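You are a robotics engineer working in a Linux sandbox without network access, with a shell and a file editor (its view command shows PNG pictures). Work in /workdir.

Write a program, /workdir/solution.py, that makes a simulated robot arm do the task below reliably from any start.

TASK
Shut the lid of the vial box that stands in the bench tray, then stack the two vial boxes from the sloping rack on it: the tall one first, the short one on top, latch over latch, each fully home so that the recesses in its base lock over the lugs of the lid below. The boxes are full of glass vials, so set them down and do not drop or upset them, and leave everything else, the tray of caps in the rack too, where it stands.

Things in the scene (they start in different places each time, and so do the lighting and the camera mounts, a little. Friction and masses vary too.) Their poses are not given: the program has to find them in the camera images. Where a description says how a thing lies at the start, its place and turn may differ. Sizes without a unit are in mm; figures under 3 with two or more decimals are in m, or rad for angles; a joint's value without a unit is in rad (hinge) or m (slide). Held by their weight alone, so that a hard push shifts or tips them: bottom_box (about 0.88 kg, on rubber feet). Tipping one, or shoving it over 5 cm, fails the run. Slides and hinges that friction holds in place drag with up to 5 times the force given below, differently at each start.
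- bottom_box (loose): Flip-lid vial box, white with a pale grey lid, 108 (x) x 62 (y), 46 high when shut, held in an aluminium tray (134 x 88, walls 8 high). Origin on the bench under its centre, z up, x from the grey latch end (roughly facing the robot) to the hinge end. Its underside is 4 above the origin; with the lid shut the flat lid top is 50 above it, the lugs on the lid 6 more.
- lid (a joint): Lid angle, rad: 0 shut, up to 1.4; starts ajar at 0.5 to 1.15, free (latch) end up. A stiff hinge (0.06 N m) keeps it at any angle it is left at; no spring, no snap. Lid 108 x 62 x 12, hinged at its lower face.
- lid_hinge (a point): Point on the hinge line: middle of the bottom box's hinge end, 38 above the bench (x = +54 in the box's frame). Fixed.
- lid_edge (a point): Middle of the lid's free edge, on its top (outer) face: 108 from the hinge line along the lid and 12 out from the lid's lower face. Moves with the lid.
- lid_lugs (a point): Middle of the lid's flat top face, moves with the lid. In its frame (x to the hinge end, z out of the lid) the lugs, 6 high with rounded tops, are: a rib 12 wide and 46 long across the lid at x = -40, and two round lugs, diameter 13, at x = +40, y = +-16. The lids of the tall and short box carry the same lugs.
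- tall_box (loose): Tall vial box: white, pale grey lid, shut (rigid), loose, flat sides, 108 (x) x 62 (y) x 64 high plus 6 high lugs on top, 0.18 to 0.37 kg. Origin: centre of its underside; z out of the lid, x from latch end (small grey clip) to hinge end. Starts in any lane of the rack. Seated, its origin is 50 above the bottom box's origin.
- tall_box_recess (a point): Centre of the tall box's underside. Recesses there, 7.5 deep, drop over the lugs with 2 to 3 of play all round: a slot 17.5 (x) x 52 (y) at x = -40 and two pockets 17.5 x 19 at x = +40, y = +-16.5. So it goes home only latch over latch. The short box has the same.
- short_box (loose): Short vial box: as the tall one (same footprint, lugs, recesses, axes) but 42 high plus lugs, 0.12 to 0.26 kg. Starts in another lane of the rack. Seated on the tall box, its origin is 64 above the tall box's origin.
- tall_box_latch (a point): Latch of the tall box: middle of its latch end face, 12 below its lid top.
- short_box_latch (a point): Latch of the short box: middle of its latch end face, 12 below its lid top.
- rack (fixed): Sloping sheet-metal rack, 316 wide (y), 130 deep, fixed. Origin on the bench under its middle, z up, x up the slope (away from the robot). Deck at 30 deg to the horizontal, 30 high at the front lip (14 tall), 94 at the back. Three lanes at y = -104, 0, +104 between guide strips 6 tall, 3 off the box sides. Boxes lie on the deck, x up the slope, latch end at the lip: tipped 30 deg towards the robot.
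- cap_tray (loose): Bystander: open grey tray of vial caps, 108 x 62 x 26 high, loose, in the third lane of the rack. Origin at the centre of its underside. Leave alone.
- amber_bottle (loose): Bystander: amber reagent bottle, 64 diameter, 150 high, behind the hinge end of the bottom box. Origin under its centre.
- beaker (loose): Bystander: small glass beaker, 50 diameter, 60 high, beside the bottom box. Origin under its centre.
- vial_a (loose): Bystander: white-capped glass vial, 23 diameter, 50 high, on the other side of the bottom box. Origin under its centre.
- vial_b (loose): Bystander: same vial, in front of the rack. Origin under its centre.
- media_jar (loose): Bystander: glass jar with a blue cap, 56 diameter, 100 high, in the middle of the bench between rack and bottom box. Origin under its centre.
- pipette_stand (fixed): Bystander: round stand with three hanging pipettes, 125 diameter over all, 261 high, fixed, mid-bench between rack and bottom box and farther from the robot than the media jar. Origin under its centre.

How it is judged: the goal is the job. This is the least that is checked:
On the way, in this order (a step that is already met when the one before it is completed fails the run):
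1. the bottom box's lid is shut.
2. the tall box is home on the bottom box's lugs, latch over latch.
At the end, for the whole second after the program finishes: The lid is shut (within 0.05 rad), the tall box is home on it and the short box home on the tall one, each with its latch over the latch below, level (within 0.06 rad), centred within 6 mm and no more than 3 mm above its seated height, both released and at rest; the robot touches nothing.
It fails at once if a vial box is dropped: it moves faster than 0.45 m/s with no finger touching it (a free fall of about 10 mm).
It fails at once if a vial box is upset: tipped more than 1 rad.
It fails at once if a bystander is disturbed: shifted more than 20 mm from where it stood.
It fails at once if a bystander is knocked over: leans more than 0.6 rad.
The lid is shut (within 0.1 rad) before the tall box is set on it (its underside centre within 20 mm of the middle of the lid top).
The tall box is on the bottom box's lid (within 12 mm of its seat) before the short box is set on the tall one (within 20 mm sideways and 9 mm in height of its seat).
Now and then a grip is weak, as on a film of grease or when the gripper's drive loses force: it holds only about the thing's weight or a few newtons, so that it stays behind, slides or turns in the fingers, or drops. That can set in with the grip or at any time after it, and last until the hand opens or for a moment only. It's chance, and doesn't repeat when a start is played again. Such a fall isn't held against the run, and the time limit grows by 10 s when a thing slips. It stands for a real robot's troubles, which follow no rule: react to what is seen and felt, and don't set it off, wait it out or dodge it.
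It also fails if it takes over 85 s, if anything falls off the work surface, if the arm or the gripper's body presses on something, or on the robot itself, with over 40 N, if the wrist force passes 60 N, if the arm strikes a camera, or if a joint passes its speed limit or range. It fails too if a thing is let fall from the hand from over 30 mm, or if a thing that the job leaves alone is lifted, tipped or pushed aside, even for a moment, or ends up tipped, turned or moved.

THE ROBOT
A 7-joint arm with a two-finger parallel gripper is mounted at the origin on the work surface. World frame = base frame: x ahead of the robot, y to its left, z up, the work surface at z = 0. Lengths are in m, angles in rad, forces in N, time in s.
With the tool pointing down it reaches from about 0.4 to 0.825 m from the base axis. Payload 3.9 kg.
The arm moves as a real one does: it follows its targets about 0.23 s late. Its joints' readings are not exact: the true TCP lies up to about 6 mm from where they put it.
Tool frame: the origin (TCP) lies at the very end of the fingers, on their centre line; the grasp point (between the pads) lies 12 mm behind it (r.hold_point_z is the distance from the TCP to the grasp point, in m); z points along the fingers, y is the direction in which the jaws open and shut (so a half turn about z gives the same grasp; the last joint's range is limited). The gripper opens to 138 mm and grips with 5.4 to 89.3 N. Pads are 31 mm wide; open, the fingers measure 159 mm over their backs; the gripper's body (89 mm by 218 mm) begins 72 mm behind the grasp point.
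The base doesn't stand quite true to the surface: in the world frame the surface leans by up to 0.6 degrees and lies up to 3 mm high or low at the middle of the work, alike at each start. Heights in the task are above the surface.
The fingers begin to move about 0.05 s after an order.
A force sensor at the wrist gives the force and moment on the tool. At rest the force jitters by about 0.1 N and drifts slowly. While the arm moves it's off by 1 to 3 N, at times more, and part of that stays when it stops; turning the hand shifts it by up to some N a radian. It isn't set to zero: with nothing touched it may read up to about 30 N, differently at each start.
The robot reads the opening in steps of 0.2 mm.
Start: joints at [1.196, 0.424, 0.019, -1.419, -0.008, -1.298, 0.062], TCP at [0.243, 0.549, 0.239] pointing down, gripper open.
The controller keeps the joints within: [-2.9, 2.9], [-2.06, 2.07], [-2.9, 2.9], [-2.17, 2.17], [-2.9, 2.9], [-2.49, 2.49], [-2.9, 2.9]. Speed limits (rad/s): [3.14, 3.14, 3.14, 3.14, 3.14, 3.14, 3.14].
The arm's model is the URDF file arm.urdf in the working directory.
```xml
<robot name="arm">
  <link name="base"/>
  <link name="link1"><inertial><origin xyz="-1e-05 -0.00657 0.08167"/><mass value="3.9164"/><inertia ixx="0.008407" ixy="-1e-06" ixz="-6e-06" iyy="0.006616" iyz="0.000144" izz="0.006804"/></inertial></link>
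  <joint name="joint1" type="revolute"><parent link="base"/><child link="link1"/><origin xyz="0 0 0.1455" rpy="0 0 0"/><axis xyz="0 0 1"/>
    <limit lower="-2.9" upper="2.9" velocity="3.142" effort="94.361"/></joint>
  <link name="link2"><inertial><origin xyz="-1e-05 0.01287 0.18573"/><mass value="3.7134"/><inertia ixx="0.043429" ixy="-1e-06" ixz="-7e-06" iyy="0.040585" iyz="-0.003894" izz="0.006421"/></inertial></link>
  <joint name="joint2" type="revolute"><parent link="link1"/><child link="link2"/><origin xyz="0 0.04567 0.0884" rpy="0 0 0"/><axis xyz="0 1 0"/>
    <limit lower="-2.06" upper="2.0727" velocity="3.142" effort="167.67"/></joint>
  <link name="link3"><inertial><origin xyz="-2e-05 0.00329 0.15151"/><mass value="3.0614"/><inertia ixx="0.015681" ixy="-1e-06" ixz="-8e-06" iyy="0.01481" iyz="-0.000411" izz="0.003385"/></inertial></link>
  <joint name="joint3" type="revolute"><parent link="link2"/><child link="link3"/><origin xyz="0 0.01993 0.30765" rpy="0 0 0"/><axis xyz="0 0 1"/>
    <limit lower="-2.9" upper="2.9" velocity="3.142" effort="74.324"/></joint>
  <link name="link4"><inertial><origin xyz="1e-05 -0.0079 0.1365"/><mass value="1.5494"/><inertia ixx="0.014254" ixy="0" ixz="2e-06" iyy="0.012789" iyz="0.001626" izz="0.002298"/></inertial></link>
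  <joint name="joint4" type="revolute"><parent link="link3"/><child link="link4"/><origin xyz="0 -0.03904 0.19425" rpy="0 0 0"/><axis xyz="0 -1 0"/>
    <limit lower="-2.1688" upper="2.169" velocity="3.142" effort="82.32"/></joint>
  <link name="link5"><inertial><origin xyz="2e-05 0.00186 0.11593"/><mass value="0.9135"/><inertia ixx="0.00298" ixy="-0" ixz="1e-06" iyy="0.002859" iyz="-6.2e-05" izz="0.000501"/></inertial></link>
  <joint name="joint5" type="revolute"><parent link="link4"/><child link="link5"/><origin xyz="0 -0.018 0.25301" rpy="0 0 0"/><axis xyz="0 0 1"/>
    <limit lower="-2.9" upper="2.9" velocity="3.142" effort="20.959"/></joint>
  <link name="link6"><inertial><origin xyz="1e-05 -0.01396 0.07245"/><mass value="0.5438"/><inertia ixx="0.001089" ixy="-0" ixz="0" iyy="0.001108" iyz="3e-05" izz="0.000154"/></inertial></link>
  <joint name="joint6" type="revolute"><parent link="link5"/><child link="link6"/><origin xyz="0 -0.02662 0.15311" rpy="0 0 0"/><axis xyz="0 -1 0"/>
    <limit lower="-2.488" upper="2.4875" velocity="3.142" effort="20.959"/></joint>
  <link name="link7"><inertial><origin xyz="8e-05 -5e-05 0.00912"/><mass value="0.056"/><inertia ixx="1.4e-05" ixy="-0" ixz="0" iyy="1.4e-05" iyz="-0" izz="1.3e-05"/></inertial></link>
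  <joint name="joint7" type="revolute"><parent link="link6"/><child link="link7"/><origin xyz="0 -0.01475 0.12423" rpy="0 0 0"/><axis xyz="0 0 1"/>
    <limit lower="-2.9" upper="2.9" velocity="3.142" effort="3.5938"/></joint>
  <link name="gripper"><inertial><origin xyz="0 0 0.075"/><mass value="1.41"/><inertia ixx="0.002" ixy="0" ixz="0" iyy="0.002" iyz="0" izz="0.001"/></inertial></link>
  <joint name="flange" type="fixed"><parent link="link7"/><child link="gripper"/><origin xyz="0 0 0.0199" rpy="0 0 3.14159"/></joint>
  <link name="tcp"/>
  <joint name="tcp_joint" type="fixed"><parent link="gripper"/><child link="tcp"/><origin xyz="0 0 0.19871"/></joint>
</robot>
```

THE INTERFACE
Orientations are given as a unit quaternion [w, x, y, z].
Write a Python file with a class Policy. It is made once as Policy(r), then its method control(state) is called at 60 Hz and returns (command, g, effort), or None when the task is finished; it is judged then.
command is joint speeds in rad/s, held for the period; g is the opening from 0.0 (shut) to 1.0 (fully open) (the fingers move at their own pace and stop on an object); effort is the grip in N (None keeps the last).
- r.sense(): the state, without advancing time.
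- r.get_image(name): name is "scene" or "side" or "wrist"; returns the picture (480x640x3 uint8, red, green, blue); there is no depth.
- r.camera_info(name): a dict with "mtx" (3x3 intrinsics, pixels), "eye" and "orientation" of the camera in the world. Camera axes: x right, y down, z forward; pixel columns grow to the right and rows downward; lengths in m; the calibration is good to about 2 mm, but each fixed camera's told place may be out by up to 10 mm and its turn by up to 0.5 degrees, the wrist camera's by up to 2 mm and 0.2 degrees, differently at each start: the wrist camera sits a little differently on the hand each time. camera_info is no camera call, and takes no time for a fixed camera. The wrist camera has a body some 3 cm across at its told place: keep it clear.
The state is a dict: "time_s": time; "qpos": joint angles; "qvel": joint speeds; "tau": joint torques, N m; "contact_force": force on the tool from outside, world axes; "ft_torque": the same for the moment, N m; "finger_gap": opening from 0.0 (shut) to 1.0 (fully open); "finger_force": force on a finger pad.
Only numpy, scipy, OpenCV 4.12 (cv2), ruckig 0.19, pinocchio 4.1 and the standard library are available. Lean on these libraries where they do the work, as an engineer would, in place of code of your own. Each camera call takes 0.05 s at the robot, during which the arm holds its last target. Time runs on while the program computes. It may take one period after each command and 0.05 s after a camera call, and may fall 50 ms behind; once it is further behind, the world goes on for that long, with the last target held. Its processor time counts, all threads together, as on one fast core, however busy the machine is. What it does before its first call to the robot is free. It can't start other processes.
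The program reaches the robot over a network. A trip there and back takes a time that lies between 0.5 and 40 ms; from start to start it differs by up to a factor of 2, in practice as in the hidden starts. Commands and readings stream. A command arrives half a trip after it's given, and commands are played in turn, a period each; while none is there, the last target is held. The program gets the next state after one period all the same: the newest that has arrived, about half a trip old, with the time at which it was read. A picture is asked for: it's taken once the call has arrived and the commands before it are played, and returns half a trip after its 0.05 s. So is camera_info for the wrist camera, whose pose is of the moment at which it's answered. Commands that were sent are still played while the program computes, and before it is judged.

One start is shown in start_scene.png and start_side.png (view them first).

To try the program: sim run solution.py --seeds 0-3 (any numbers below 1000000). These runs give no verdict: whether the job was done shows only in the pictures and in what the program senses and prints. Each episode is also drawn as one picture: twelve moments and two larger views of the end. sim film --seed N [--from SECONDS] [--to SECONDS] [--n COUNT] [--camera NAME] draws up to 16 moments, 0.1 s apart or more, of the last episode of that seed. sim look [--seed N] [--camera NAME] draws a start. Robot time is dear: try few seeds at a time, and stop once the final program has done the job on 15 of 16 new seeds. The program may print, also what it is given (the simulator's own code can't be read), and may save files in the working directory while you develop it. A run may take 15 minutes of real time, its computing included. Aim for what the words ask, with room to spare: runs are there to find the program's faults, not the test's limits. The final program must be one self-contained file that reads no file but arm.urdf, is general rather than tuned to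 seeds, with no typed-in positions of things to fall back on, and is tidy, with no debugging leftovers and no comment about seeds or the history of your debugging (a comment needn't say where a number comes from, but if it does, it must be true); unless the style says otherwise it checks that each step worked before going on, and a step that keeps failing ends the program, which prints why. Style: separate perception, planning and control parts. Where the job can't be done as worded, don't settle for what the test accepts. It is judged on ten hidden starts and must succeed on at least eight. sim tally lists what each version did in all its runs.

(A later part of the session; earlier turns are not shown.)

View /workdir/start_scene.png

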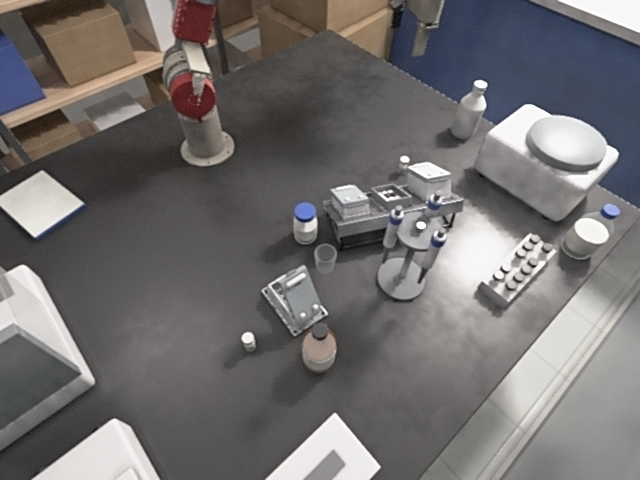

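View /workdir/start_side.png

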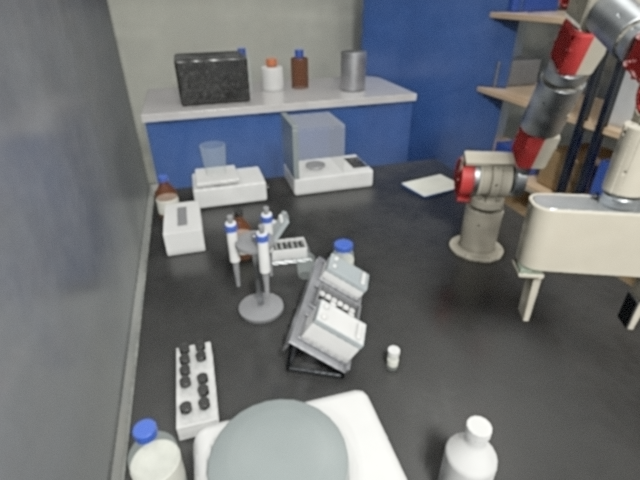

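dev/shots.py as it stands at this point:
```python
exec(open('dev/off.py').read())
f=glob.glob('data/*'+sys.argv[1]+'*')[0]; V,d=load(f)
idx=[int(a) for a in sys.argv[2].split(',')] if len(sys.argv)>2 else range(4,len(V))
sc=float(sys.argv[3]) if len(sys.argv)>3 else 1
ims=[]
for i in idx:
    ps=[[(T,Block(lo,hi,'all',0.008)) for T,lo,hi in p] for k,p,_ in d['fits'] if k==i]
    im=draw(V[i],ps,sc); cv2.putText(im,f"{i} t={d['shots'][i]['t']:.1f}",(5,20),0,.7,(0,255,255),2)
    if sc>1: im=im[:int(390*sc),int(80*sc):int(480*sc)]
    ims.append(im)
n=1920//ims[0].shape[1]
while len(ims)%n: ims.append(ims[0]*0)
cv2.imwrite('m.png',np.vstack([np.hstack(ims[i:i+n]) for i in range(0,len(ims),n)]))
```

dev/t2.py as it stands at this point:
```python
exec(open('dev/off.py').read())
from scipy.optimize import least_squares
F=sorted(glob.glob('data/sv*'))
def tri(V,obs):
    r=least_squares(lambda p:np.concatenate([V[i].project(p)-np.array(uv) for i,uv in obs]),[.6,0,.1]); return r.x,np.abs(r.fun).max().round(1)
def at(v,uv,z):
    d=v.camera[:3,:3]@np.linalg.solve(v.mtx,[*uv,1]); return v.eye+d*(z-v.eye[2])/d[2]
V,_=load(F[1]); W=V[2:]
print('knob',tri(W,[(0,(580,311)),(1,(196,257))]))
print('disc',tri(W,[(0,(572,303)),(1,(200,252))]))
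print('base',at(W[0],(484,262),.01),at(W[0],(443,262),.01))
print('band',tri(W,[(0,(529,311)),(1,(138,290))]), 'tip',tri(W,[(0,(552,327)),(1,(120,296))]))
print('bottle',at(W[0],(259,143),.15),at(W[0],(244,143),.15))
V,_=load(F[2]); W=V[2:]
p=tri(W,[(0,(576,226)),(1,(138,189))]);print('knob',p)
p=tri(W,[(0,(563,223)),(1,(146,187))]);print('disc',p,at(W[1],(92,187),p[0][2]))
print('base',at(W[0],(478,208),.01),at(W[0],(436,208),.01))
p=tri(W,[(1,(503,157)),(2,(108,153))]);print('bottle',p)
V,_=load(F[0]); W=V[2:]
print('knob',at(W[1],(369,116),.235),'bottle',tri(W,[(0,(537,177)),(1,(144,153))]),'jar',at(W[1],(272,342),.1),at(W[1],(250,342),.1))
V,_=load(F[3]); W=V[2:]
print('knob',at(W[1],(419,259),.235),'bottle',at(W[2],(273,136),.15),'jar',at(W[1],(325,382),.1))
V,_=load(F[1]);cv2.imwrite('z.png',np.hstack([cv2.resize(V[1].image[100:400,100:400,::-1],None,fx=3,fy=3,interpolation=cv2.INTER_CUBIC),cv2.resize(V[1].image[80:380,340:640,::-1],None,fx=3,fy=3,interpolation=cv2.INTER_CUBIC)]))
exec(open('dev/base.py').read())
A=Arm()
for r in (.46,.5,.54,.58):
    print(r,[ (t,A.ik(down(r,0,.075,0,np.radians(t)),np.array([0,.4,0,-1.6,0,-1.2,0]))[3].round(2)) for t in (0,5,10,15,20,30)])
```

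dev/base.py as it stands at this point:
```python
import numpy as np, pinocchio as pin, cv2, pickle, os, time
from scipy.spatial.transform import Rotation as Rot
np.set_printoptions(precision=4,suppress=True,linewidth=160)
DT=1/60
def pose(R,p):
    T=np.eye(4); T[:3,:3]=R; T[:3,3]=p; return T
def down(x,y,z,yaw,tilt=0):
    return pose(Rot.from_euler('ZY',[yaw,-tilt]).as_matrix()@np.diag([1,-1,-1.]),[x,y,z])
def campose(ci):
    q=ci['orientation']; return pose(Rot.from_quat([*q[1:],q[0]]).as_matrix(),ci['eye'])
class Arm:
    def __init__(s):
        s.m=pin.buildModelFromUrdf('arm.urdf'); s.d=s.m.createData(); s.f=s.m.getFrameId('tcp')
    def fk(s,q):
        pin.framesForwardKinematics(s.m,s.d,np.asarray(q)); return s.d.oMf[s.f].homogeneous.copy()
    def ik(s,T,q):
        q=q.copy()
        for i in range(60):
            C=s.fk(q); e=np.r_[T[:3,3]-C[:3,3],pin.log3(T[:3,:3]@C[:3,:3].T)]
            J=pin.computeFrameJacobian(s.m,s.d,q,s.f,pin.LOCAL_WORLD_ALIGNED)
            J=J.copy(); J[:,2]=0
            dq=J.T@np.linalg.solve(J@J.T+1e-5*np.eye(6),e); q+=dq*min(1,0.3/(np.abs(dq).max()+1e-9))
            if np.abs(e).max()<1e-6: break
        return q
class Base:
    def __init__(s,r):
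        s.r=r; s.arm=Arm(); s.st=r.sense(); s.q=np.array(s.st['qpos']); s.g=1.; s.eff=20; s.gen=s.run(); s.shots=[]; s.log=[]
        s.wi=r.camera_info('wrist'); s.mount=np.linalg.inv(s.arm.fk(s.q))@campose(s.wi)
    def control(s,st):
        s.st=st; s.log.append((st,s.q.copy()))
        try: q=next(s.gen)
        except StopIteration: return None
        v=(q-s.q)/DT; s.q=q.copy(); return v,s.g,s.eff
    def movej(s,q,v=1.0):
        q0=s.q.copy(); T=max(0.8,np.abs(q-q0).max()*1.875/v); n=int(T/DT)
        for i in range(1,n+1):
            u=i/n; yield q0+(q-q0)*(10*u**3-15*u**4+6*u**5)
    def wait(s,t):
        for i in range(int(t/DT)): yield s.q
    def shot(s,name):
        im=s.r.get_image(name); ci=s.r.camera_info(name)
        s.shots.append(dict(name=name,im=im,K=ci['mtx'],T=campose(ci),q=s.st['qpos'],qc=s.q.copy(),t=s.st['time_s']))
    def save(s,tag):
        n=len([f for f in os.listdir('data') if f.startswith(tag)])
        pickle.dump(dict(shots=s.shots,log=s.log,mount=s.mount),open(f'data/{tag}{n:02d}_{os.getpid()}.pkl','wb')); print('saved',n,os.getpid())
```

```bash
cd /workdir; cat > dev/t3.py <<'E'
exec(open('dev/off.py').read())
V,d=load(glob.glob('data/r17094*')[0])
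c=[(8,120,140,240,180),(13,160,55,240,180),(9,150,10,240,180),(17,150,5,240,180),(5,150,110,240,210),(20,130,60,240,210)]
o=[cv2.resize(V[i].image[y:y+h,x:x+w,::-1],None,fx=4,fy=4,interpolation=cv2.INTER_CUBIC) for i,x,y,w,h in c]
cv2.imwrite('z.png',np.vstack([np.hstack(o[i:i+2]) for i in (0,2,4)]))
T2=centred(TRAY_L,TRAY_W,0,TRAY_H,('top',),.003)
b=upright(0.4341,0.3643,-0.0648,-0.006)
for i in (1,4,5,9,10,11,12,13,17,18,19,20,21):
    oth=[(b,centred(BOX_L,BOX_W,0.01,.05 if i<9 else .15 if i<17 else .19))]
    if i in (9,17): oth=[(b@shift(-.035,0,.08),centred(BOX_L,BOX_W,0.0,.11)),(b,centred(BOX_L,BOX_W,0.01,.05 if i==9 else .114))]
    print(i,fit_edges([V[i]],lambda p:[(nudged(b,p),T2)],np.zeros(6),(.005,.005,.005,1e-4,1e-4,.03),(4,3,2,2),oth).params[[0,1,2,5]]*1000,fit_edges([V[i]],lambda p:[(nudged(b,p),T2)],np.zeros(6),(.005,.005,1e-5,1e-4,1e-4,.03),(4,3,2,2),oth).params[[0,1,2,5]]*1000)
exec(open('dev/base.py').read().replace('def pose(','def pose_(').replace('return pose(','return pose_('))
A=Arm()
for st,q in d['log'][::3]:
    if 27<st['time_s']<33 or 13.5<st['time_s']<15.8:
        a,m=A.fk(q),A.fk(st['qpos']); print(round(st['time_s'],2),a[:3,3]*1000,(m-a)[:3,3].round(4)*1000,st['contact_force'].round(1),st['ft_torque'].round(2),round(st['finger_force'],1))
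E
python3 dev/t3.py
```

View /workdir/z.png

```text
1 [-0.6774 -0.4608  3.5117  0.8598] [-1.1804  0.0715  0.0001  0.0519]
4 [ 0.1697 -0.3682  0.574   0.9154] [ 0.0739 -0.3612  0.      1.8317]
5 [ 0.0776 -0.2622  0.3939  0.6646] [ 0.0954 -0.2238  0.0001  0.9134]
9 [ 0.0752 -0.0278  0.3411 -1.434 ] [ 0.0309 -0.0334  0.0001 -0.8521]
10 [ 0.0137 -0.1644  0.1661  1.0201] [-0.0324 -0.1688  0.      1.3675]
11 [-0.0643 -0.2978  0.187   1.6824] [-0.1219 -0.3079  0.      2.1498]
12 [-0.1153 -0.2602  0.2073  1.1229] [-0.1768 -0.2717  0.      1.59  ]
13 [-0.0197  0.3718  0.2476  0.6971] [-0.0733  0.3636  0.      1.0147]
17 [-0.3277  0.9254  0.2247  0.1546] [-0.3547  0.9247  0.      0.6151]
18 [ 0.3073  0.1308  0.147  -0.4803] [ 0.2698  0.12    0.     -0.0932]
19 [0.084  0.2299 0.1492 0.4294] [0.0409 0.2303 0.     0.6752]
20 [0.0595 0.2623 0.0274 0.3354] [0.0526 0.2537 0.     0.3187]
21 [ 0.1913  0.8714  0.5499 -0.1022] [0.0882 0.8699 0.     0.425 ]
13.53 [425.6814 364.719   53.9368] [ 4.6 -5.8  0.9] [-0.6 -5.6 -0.6] [-0.14 -0.19 -0.08] 0.6
13.58 [425.6814 364.719   53.9362] [ 4.6 -5.8  0.8] [-0.9 -5.7 -0.7] [-0.12 -0.17 -0.09] 0.6
13.63 [425.6814 364.719   53.9022] [ 4.5 -5.8  0.8] [-0.7 -5.8 -0.9] [-0.11 -0.15 -0.08] 0.6
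13.68 [425.6814 364.719   53.7515] [ 4.5 -5.8  0.9] [-0.5 -5.5 -0.9] [-0.1  -0.14 -0.08] 0.6
13.73 [425.6814 364.719   53.4211] [ 4.5 -5.8  1.1] [-0.8 -5.4 -0.7] [-0.1  -0.13 -0.08] 0.7
13.78 [425.6814 364.719   52.9641] [ 4.5 -5.8  1.5] [-0.9 -5.4 -0.7] [-0.08 -0.11 -0.08] 0.7
13.83 [425.6814 364.719   52.4654] [ 4.5 -5.8  1.9] [-0.6 -5.5 -0.8] [-0.06 -0.1  -0.08] 0.7
13.88 [425.6814 364.719   51.9654] [ 4.4 -5.8  2.2] [-0.9 -5.4 -0.7] [-0.06 -0.08 -0.08] 0.7
13.93 [425.6814 364.719   51.4655] [ 4.4 -5.8  2.4] [-1.2 -5.1 -0.6] [-0.04 -0.05 -0.09] 0.7
13.98 [425.6814 364.719   50.9655] [ 4.3 -5.8  2.6] [-1.2 -5.2 -0.4] [-0.07 -0.06 -0.09] 0.7
14.03 [425.6814 364.719   50.4655] [ 4.1 -5.8  2.6] [-1.1 -5.3 -0.8] [-0.09 -0.05 -0.08] 0.7
14.08 [425.6814 364.719   49.9655] [ 4.  -5.8  2.7] [-1.1 -5.3 -0.4] [-0.07 -0.03 -0.09] 0.7
14.13 [425.6814 364.719   49.4656] [ 3.9 -5.8  2.8] [-1.4 -5.3 -0.7] [-0.06 -0.03 -0.08] 0.7
14.18 [425.6814 364.719   48.9656] [ 3.8 -5.8  2.8] [-0.6 -5.7 -0.2] [-0.09 -0.05 -0.08] 0.7
14.23 [425.6814 364.719   48.4656] [ 3.7 -5.8  2.8] [-1.1 -5.5 -0.3] [-0.08 -0.05 -0.08] 0.7
14.28 [425.6814 364.719   47.9656] [ 3.6 -5.8  2.8] [-1.5 -5.4 -0.4] [-0.09 -0.   -0.08] 0.7
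14.33 [425.6814 364.719   47.4657] [ 3.4 -5.7  2.8] [-1.6 -6.  -0.5] [-0.14  0.01 -0.08] 0.7
14.38 [425.6814 364.719   46.9657] [ 3.3 -5.7  2.8] [-1.9 -6.  -0.4] [-0.16  0.04 -0.08] 0.7
14.43 [425.6814 364.719   46.4657] [ 3.2 -5.7  2.8] [-2.  -5.9 -0.8] [-0.19  0.09 -0.07] 0.7
14.48 [425.6814 364.719   45.9657] [ 3.1 -5.7  2.8] [-2.4 -5.9 -0.8] [-0.22  0.13 -0.07] 0.8
14.53 [425.6814 364.719   45.4658] [ 3.  -5.7  2.7] [-2.3 -6.2 -0.6] [-0.26  0.15 -0.06] 0.8
14.58 [425.6814 364.719   44.9658] [ 2.9 -5.6  2.7] [-2.7 -6.2 -0.6] [-0.27  0.19 -0.06] 0.8
14.63 [425.6814 364.719   44.4658] [ 3.  -5.5  2.7] [-2.2 -6.3 -0.6] [-0.23  0.21 -0.06] 0.8
14.68 [425.6814 364.719   43.9658] [ 3.1 -5.3  2.8] [-2.1 -6.4 -0.4] [-0.29  0.14 -0.07] 0.8
14.73 [425.6814 364.719   43.4659] [ 3.1 -5.2  2.9] [-2.3 -6.2 -0.4] [-0.28  0.14 -0.07] 0.8
14.78 [425.6814 364.719   42.9659] [ 3.1 -5.1  2.9] [-2.2 -6.5 -0.3] [-0.27  0.2  -0.07] 0.8
14.83 [425.6814 364.719   42.4659] [ 3.1 -5.1  3.2] [-2.9 -6.8  2.6] [-0.39  0.36 -0.06] 2.1
14.88 [425.6814 364.719   41.9659] [ 3.1 -5.1  3.5] [-3.3 -7.4  5.6] [-0.49  0.47 -0.05] 3.8
14.93 [425.6814 364.719   41.466 ] [ 3.1 -5.1  4. ] [-4.2 -7.5  7.8] [-0.52  0.62 -0.05] 4.8
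14.98 [425.6814 364.719   41.1377] [ 3.1 -5.1  4.2] [-4.3 -8.  10.4] [-0.6   0.71 -0.06] 6.1
15.03 [425.681  364.7187  41.4546] [ 3.1 -5.   3.8] [-4.8 -8.7 12.6] [-0.69  0.8  -0.06] 7.2
15.08 [425.6805 364.7182  42.5393] [ 3.1 -5.   2.7] [-5.3 -9.  14.4] [-0.71  0.91 -0.06] 8.2
15.13 [425.6806 364.7183  43.8058] [ 3.1 -5.   1.4] [-5.3 -9.1 15.1] [-0.77  0.92 -0.07] 8.5
15.18 [425.6806 364.7182  44.473 ] [ 3.1 -5.   0.7] [-5.4 -9.1 14.9] [-0.75  0.94 -0.05] 8.5
15.23 [425.6805 364.7182  44.5375] [ 3.1 -5.   0.7] [-5.6 -9.  15.1] [-0.75  0.95 -0.06] 8.4
15.28 [425.6722 364.7188  44.5952] [ 3.1 -5.   0.6] [-5.4 -9.3 14.7] [-0.77  0.93 -0.05] 8.4
15.33 [425.6141 364.7224  44.9994] [ 3.1 -5.   0.2] [-5.5 -9.1 14.8] [-0.75  0.94 -0.05] 8.4
15.38 [425.4564 364.7324  46.0964] [ 3.3 -5.  -0.9] [-5.3 -9.2 15. ] [-0.76  0.93 -0.06] 8.4
15.43 [425.1493 364.7518  48.2326] [ 3.6 -5.1 -3. ] [-5.3 -9.1 15.1] [-0.76  0.94 -0.06] 8.4
15.48 [424.643  364.7837  51.7543] [ 4.1 -5.1 -6.5] [-5.3 -9.1 14.8] [-0.74  0.93 -0.05] 8.4
15.53 [423.9117 364.8299  56.8409] [  4.8  -5.2 -11.6] [-4.3 -8.1 13.5] [-0.57  0.68 -0.07] 7.8
15.58 [422.9944 364.8878  63.2216] [  5.7  -5.3 -17.9] [-2.3 -7.1  9.5] [-0.27  0.21 -0.08] 6.0
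15.63 [421.9409 364.9543  70.5498] [  6.7  -5.4 -24.9] [-0.8 -6.   0.3] [-0.14 -0.16 -0.09] 1.4
15.68 [420.8009 365.0263  78.4791] [  7.5  -5.8 -31.8] [-0.8 -4.  -4.2] [ 0.03 -0.12 -0.08] 0.0
15.73 [419.6243 365.1006  86.6632] [  6.6  -8.  -36.7] [-1.5 -4.7 -3.7] [-0.07 -0.03 -0.08] 0.0
15.78 [418.4609 365.174   94.7556] [  5.  -10.5 -39.3] [-1.5 -5.5 -4.1] [-0.06 -0.04 -0.09] 0.0
27.05 [396.2821 366.0304  96.9961] [ 4.9 -9.5  2.7] [-0.9 -4.7 -4.6] [-0.1 -0.7 -0.1] 50.0
27.1 [396.2821 366.0304  96.9961] [  6.3 -10.4   1.9] [-0.3 -6.  -5.3] [-0.2  -0.79 -0.05] 50.0
27.15 [396.2821 366.0304  96.9961] [  7.1 -10.8   1.3] [ 0.6 -7.3 -5.2] [-0.31 -0.85 -0.03] 50.0
27.2 [396.2821 366.0304  96.9961] [ 6.7 -9.8  1. ] [-0.6 -5.4 -4.8] [-0.12 -0.7  -0.06] 50.0
27.25 [396.2821 366.0304  96.9961] [ 5.9 -8.6  0.8] [-0.7 -5.3 -4.9] [-0.14 -0.72 -0.07] 50.0
27.3 [396.2821 366.0304  96.9961] [ 5.3 -7.7  0.6] [-0.4 -5.7 -5.1] [-0.17 -0.74 -0.07] 50.0
27.35 [396.2821 366.0304  96.9961] [ 4.6 -6.7  0.5] [-0.6 -5.5 -4.7] [-0.13 -0.73 -0.07] 50.0
27.4 [396.2821 366.0304  96.9961] [ 3.8 -5.8  0.4] [-0.3 -5.2 -5. ] [-0.14 -0.72 -0.06] 50.0
27.45 [396.2821 366.0304  96.9961] [ 3.  -4.8  0.3] [-0.3 -5.3 -5.6] [-0.14 -0.72 -0.06] 50.0
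27.5 [396.2821 366.0304  96.9961] [ 2.1 -3.7  0.4] [-1.2 -5.4 -4.9] [-0.14 -0.68 -0.06] 50.0
27.55 [396.2821 366.0304  96.9961] [ 1.4 -2.5  0.5] [-0.5 -5.3 -4.9] [-0.08 -0.7  -0.09] 50.0
27.6 [396.2821 366.0304  96.9961] [ 1.3 -2.5  0.4] [-0.5 -5.4 -5. ] [-0.12 -0.7  -0.07] 50.0
27.65 [396.2821 366.0304  96.9961] [ 1.6 -3.   0.3] [-0.5 -5.5 -5.4] [-0.13 -0.71 -0.06] 50.0
27.7 [396.2821 366.0304  96.9961] [ 2.  -3.5  0.3] [-0.4 -5.4 -4.9] [-0.12 -0.71 -0.06] 50.0
27.75 [396.2821 366.0304  96.9961] [ 2.6 -4.3  0.2] [-0.8 -5.1 -4.9] [-0.13 -0.71 -0.07] 50.0
27.8 [396.2821 366.0304  96.9961] [ 3.1 -4.9  0.1] [-0.6 -5.5 -5.2] [-0.15 -0.72 -0.06] 50.0
27.85 [396.2821 366.0304  96.9961] [ 3.4 -5.2  0.1] [-0.2 -5.5 -5.1] [-0.19 -0.78 -0.05] 50.0
27.9 [396.2821 366.0304  96.9961] [ 3.5 -5.4  0.1] [-0.4 -5.5 -5.3] [-0.15 -0.74 -0.05] 50.0
27.95 [396.2821 366.0304  96.9961] [ 3.7 -5.5  0.1] [-0.7 -5.2 -5.3] [-0.12 -0.7  -0.07] 50.0
28.0 [396.283  366.0305  96.9956] [ 3.8 -5.6  0.1] [-0.7 -5.3 -4.9] [-0.12 -0.71 -0.07] 50.0
28.1 [396.3414 366.0393  96.9619] [ 4.  -5.9  0.2] [-0.2 -5.4 -4.9] [-0.15 -0.73 -0.06] 50.0
28.15 [396.5997 366.0782  96.8129] [ 3.8 -6.   0.3] [-0.2 -5.1 -5. ] [-0.15 -0.72 -0.06] 50.0
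28.2 [397.2082 366.1697  96.4621] [ 3.2 -6.2  0.7] [-0.4 -5.2 -5.1] [-0.15 -0.72 -0.07] 50.0
28.25 [398.3167 366.3365  95.8229] [ 2.2 -6.4  1.3] [-0.6 -5.5 -5.2] [-0.14 -0.71 -0.07] 50.0
28.3 [400.0626 366.5991  94.8161] [ 0.7 -6.6  2.3] [-0.8 -5.8 -4.8] [-0.19 -0.64 -0.04] 50.0
28.35 [402.4159 366.9531  93.4592] [-1.  -6.6  3.4] [-0.1 -5.4 -4.9] [-0.14 -0.73 -0.06] 50.0
28.4 [405.229  367.3763  91.837 ] [-3.2 -7.   4.7] [-0.6 -5.8 -4.9] [-0.15 -0.67 -0.06] 50.0
28.45 [408.3519 367.8461  90.0363] [-5.2 -7.2  5.8] [-0.9 -5.7 -4.9] [-0.14 -0.68 -0.07] 50.0
28.5 [411.6346 368.3399  88.1434] [-6.9 -7.4  6.7] [-0.3 -5.3 -4.6] [-0.15 -0.68 -0.07] 50.0
28.55 [414.927  368.8352  86.2449] [-8.3 -7.7  7.5] [-0.9 -6.  -4.8] [-0.14 -0.67 -0.06] 50.0
28.6 [418.0792 369.3094  84.4272] [-9.2 -7.8  7.9] [-0.7 -6.  -4.8] [-0.15 -0.68 -0.07] 50.0
28.65 [420.941  369.7399  82.777 ] [-9.4 -7.9  8.1] [-1.1 -6.1 -4.6] [-0.15 -0.7  -0.06] 50.0
28.7 [423.3625 370.1042  81.3807] [-9.1 -7.9  7.8] [-0.8 -5.8 -5.4] [-0.16 -0.71 -0.06] 50.0
28.75 [425.1943 370.3798  80.3245] [-8.1 -7.8  7.2] [-0.8 -5.6 -4.5] [-0.16 -0.72 -0.07] 50.0
28.8 [426.3787 370.558   79.6414] [-6.5 -7.6  6.3] [-0.4 -5.1 -4.8] [-0.16 -0.72 -0.07] 50.0
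28.85 [427.0436 370.658   79.258 ] [-4.6 -7.4  5.2] [-0.4 -5.6 -5.1] [-0.16 -0.73 -0.07] 50.0
28.9 [427.339  370.7024  79.0877] [-2.7 -7.2  4. ] [-0.2 -5.4 -5.1] [-0.17 -0.74 -0.08] 50.0
28.95 [427.4149 370.7138  79.044 ] [-1.  -6.9  3. ] [-0.4 -5.3 -5.2] [-0.16 -0.74 -0.07] 50.0
29.0 [427.4173 370.7142  79.0425] [ 0.5 -6.8  2.2] [ 0.  -5.2 -4.7] [-0.17 -0.74 -0.07] 50.0
29.05 [427.4173 370.7142  79.0425] [ 1.5 -6.6  1.6] [-0.  -5.3 -5.4] [-0.16 -0.74 -0.06] 50.0
29.1 [427.4173 370.7142  79.0425] [ 2.3 -6.4  1.2] [-0.4 -5.3 -5.4] [-0.16 -0.72 -0.07] 50.0
29.15 [427.4173 370.7142  79.0425] [ 2.8 -6.3  0.9] [-0.3 -5.2 -5.3] [-0.16 -0.73 -0.06] 50.0
29.2 [427.4173 370.7142  79.0425] [ 3.2 -6.2  0.7] [-0.5 -5.4 -5. ] [-0.17 -0.72 -0.07] 50.0
29.25 [427.4173 370.7142  79.0425] [ 3.5 -6.2  0.6] [-0.6 -5.3 -5.1] [-0.17 -0.71 -0.07] 50.0
29.3 [427.4173 370.7142  79.0425] [ 3.6 -6.1  0.5] [-0.7 -5.4 -5.2] [-0.17 -0.7  -0.07] 50.0
29.35 [427.4175 370.7139  79.0417] [ 3.8 -6.1  0.4] [-0.7 -5.6 -5.2] [-0.17 -0.7  -0.06] 50.0
29.46 [427.4252 370.6929  78.9882] [ 3.9 -6.   0.4] [-0.5 -5.5 -4.9] [-0.16 -0.7  -0.07] 50.0
29.51 [427.4593 370.6001  78.7515] [ 3.9 -5.9  0.6] [-0.6 -5.4 -4.9] [-0.18 -0.7  -0.07] 50.0
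29.56 [427.5305 370.4076  78.2596] [ 3.9 -5.8  1. ] [-0.3 -5.3 -4.9] [-0.17 -0.7  -0.06] 50.0
29.61 [427.6234 370.1575  77.6194] [ 4.  -5.7  1.6] [-0.5 -5.5 -4.7] [-0.18 -0.69 -0.07] 50.0
29.66 [427.718  369.9035  76.9686] [ 4.  -5.4  2. ] [-0.4 -5.5 -4.9] [-0.18 -0.7  -0.06] 50.0
29.71 [427.7941 369.6989  76.4447] [ 4.1 -5.2  2.2] [-0.4 -5.5 -4.7] [-0.17 -0.7  -0.06] 50.0
29.76 [427.8343 369.591   76.1683] [ 4.3 -5.1  2.1] [-0.9 -5.6 -5.2] [-0.17 -0.69 -0.07] 50.0
29.81 [427.8448 369.5625  76.0955] [ 4.6 -5.1  1.6] [-0.9 -5.5 -5.2] [-0.16 -0.71 -0.07] 50.0
29.86 [427.8452 369.5615  76.0928] [ 5.  -5.3  1.1] [-0.2 -5.4 -4.8] [-0.17 -0.72 -0.07] 50.0
29.91 [427.8452 369.5615  76.0928] [ 5.  -5.5  0.7] [-0.2 -5.6 -5.1] [-0.16 -0.74 -0.07] 50.0
29.96 [427.8452 369.5615  76.0928] [ 4.8 -5.8  0.6] [-0.4 -5.4 -5.2] [-0.18 -0.7  -0.04] 50.0
30.01 [427.8452 369.5615  76.0928] [ 4.7 -6.   0.4] [-0.5 -5.3 -4.8] [-0.16 -0.71 -0.06] 50.0
30.06 [427.8452 369.5615  76.0928] [ 4.6 -6.1  0.3] [-0.5 -5.5 -4.8] [-0.15 -0.71 -0.06] 50.0
30.11 [427.8452 369.5615  76.0928] [ 4.6 -6.1  0.3] [-0.8 -5.6 -4.7] [-0.15 -0.72 -0.06] 50.0
30.16 [427.8452 369.5615  76.0928] [ 4.5 -6.2  0.2] [-0.8 -5.5 -5. ] [-0.15 -0.71 -0.06] 50.0
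30.21 [427.8452 369.5615  76.0923] [ 4.5 -6.2  0.2] [-0.7 -5.3 -5.1] [-0.15 -0.71 -0.07] 50.0
30.32 [427.8451 369.5613  76.0583] [ 4.4 -6.3  0.2] [-0.7 -5.3 -4.9] [-0.16 -0.71 -0.07] 50.0
30.37 [427.8445 369.5607  75.908 ] [ 4.4 -6.3  0.4] [-0.5 -5.4 -4.9] [-0.15 -0.71 -0.07] 50.0
30.42 [427.8433 369.5595  75.603 ] [ 4.4 -6.3  0.7] [-0.5 -5.2 -5.1] [-0.16 -0.71 -0.06] 50.0
30.47 [427.842  369.5581  75.2156] [ 4.4 -6.4  1. ] [-0.4 -5.3 -5. ] [-0.16 -0.71 -0.07] 50.0
30.52 [427.8409 369.5569  74.8159] [ 4.4 -6.4  1.4] [-0.5 -5.4 -5.1] [-0.15 -0.72 -0.07] 50.0
30.57 [427.8399 369.5559  74.4162] [ 4.3 -6.4  1.6] [-0.5 -5.4 -5. ] [-0.15 -0.71 -0.06] 50.0
30.62 [427.839  369.555   74.0164] [ 4.3 -6.4  1.9] [-0.5 -5.4 -4.7] [-0.14 -0.71 -0.06] 50.0
30.67 [427.8383 369.5543  73.6166] [ 4.3 -6.4  2.1] [-0.5 -5.2 -5. ] [-0.16 -0.71 -0.05] 50.0
30.72 [427.8378 369.5537  73.2168] [ 4.2 -6.5  2.3] [-0.4 -5.1 -4.9] [-0.16 -0.72 -0.07] 50.0
30.77 [427.8374 369.5533  72.8169] [ 4.2 -6.5  2.5] [-0.8 -5.2 -5.3] [-0.15 -0.71 -0.06] 50.0
30.82 [427.837 369.553  72.417] [ 4.1 -6.5  2.7] [-0.6 -5.6 -4.8] [-0.17 -0.69 -0.06] 50.0
30.87 [427.8368 369.5527  72.0171] [ 4.4 -6.4  2.7] [-0.8 -5.8 -4.8] [-0.17 -0.7  -0.05] 50.0
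30.92 [427.8367 369.5526  71.6171] [ 4.7 -6.1  2.7] [ 0.  -5.6 -5.1] [-0.15 -0.74 -0.06] 50.0
30.97 [427.8366 369.5525  71.2172] [ 4.9 -6.   2.8] [-0.4 -5.6 -5.1] [-0.15 -0.7  -0.06] 50.0
31.02 [427.8366 369.5525  70.8172] [ 5.2 -5.9  2.8] [-0.6 -5.6 -5.2] [-0.14 -0.72 -0.07] 50.0
31.07 [427.8366 369.5525  70.4172] [ 5.4 -5.7  2.9] [-0.5 -5.4 -4.9] [-0.16 -0.71 -0.07] 50.0
31.12 [427.8367 369.5526  70.0172] [ 5.6 -5.6  3. ] [-0.5 -5.5 -5.2] [-0.16 -0.72 -0.08] 50.0
31.17 [427.8368 369.5527  69.6172] [ 5.8 -5.5  3. ] [-0.6 -5.4 -5. ] [-0.15 -0.72 -0.06] 50.0
31.22 [427.8369 369.5528  69.2172] [ 6.  -5.4  3.1] [-0.7 -5.4 -4.6] [-0.16 -0.68 -0.06] 50.0
31.27 [427.837  369.5529  68.8172] [ 6.  -5.3  3.3] [-1.1 -5.6 -4.1] [-0.17 -0.55 -0.06] 50.0
31.32 [427.8371 369.553   68.4172] [ 5.9 -5.2  3.4] [-1.5 -5.7 -3.6] [-0.21 -0.45 -0.04] 50.0
31.37 [427.8371 369.553   68.0172] [ 5.7 -4.7  3.3] [-0.6 -4.9 -4.1] [-0.13 -0.62 -0.08] 50.0
31.42 [427.8371 369.5531  67.6172] [ 5.5 -4.7  3.4] [ 0.4 -5.3 -0.7] [-0.19 -0.37 -0.06] 50.0
31.47 [427.8372 369.5531  67.2172] [ 5.5 -4.8  3.7] [ 0.3 -5.2  0.8] [-0.17 -0.25 -0.08] 50.0
31.52 [427.8371 369.553   67.1305] [ 5.5 -4.8  3.6] [ 1.1 -5.2  3.4] [-0.19 -0.11 -0.08] 50.0
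31.57 [427.8365 369.5524  67.7863] [ 5.5 -4.8  2.8] [ 1.4 -5.2  5. ] [-0.21  0.01 -0.08] 50.0
31.62 [427.8363 369.5522  69.1356] [ 5.5 -4.8  1.4] [ 1.5 -4.9  6.1] [-0.24  0.12 -0.05] 50.0
31.67 [427.8364 369.5523  70.2908] [ 5.5 -4.9  0.3] [ 1.2 -5.3  5.7] [-0.25  0.13 -0.03] 50.0
31.72 [427.8364 369.5522  70.5996] [ 5.6 -5.  -0.1] [ 0.6 -5.4  5.4] [-0.28  0.16 -0.03] 50.0
31.77 [427.8364 369.5522  70.6022] [ 5.6 -5.2 -0.1] [-0.2 -4.5  5. ] [-0.01  0.41 -0.17] 50.0
31.82 [427.8364 369.5522  70.6022] [ 5.6 -5.1 -0.1] [-0.1 -4.8  5.2] [-0.16  0.3  -0.13] 50.0
31.87 [427.8364 369.5522  70.6022] [ 5.5 -5.  -0.1] [ 0.6 -5.4  5.6] [-0.34  0.18 -0.02] 50.0
31.92 [427.8364 369.5522  70.6022] [ 5.5 -5.1 -0.1] [ 0.8 -5.2  5.1] [-0.27  0.16 -0.07] 50.0
31.97 [427.8364 369.5522  70.6022] [ 5.5 -5.1 -0.1] [ 0.6 -4.7  4.9] [-0.16  0.16 -0.1 ] 50.0
32.02 [427.8364 369.5522  70.6022] [ 5.5 -5.1 -0.1] [ 0.7 -4.6  4.7] [-0.18  0.11 -0.08] 50.0
32.07 [427.8364 369.5522  70.6022] [ 5.5 -5.1 -0.1] [ 0.8 -4.7  4.6] [-0.15  0.09 -0.12] 50.0
32.17 [427.8364 369.5522  70.6022] [ 5.5 -5.1 -0.1] [ 0.9 -4.5  4.8] [-0.14  0.06 -0.11] 50.0
32.22 [427.8364 369.5522  70.6022] [ 5.7 -5.1 -0.3] [-0.3 -5.  -0.6] [-0.08 -0.52 -0.09] 0.0
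32.27 [427.8364 369.5522  70.6022] [ 5.1 -5.7 -1.1] [-0.7 -5.4 -3.8] [-0.14 -0.58 -0.09] 0.0
32.32 [427.8364 369.5522  70.6022] [ 5.4 -5.7 -0.7] [-0.6 -5.4 -1.9] [-0.12 -0.53 -0.07] 0.0
32.37 [427.8364 369.5522  70.6022] [ 5.5 -5.7 -0.6] [ 0.1 -4.9 -1.3] [-0.11 -0.52 -0.08] 0.0
32.42 [427.8364 369.5522  70.6022] [ 4.8 -6.1 -1. ] [-1.3 -5.6 -2.5] [-0.19 -0.46 -0.05] 0.0
32.47 [427.8364 369.5522  70.6022] [ 4.9 -5.8 -0.5] [-0.4 -5.3 -0.9] [-0.13 -0.5  -0.07] 0.0
32.52 [427.8364 369.5522  70.6022] [ 4.7 -5.8 -0.7] [-0.3 -5.4 -1.5] [-0.12 -0.5  -0.06] 0.0
32.57 [427.8364 369.5522  70.6022] [ 4.  -5.7 -0.9] [-1.  -5.8 -2.5] [-0.17 -0.47 -0.04] 0.0
32.62 [427.8364 369.5522  70.6044] [ 4.4 -5.6 -0.5] [-0.4 -5.4 -1.2] [-0.13 -0.51 -0.07] 0.0
32.67 [427.8364 369.5522  70.7405] [ 4.4 -6.1 -0.8] [-0.4 -5.8 -1.8] [-0.15 -0.51 -0.05] 0.0
32.72 [427.8364 369.5522  71.3432] [ 4.4 -6.2 -1.5] [-0.7 -5.6 -1.8] [-0.15 -0.5  -0.06] 0.0
32.77 [427.8364 369.5522  72.7627] [ 4.4 -6.  -2.6] [-0.7 -5.3 -0.9] [-0.13 -0.49 -0.07] 0.0
32.82 [427.8364 369.5522  75.3487] [ 4.1 -6.2 -5.4] [-0.4 -5.  -2. ] [-0.13 -0.49 -0.06] 0.0
32.87 [427.8364 369.5522  79.4283] [ 3.9 -6.5 -9.3] [-0.3 -5.4 -1.7] [-0.13 -0.48 -0.06] 0.0
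32.92 [427.8364 369.5522  84.9574] [  3.6  -6.8 -14.6] [ 0.2 -5.4 -1. ] [-0.11 -0.52 -0.08] 0.0
32.97 [427.8364 369.5522  91.5946] [  2.5  -7.5 -20.9] [-0.9 -5.4 -2.3] [-0.13 -0.52 -0.06] 0.0
```

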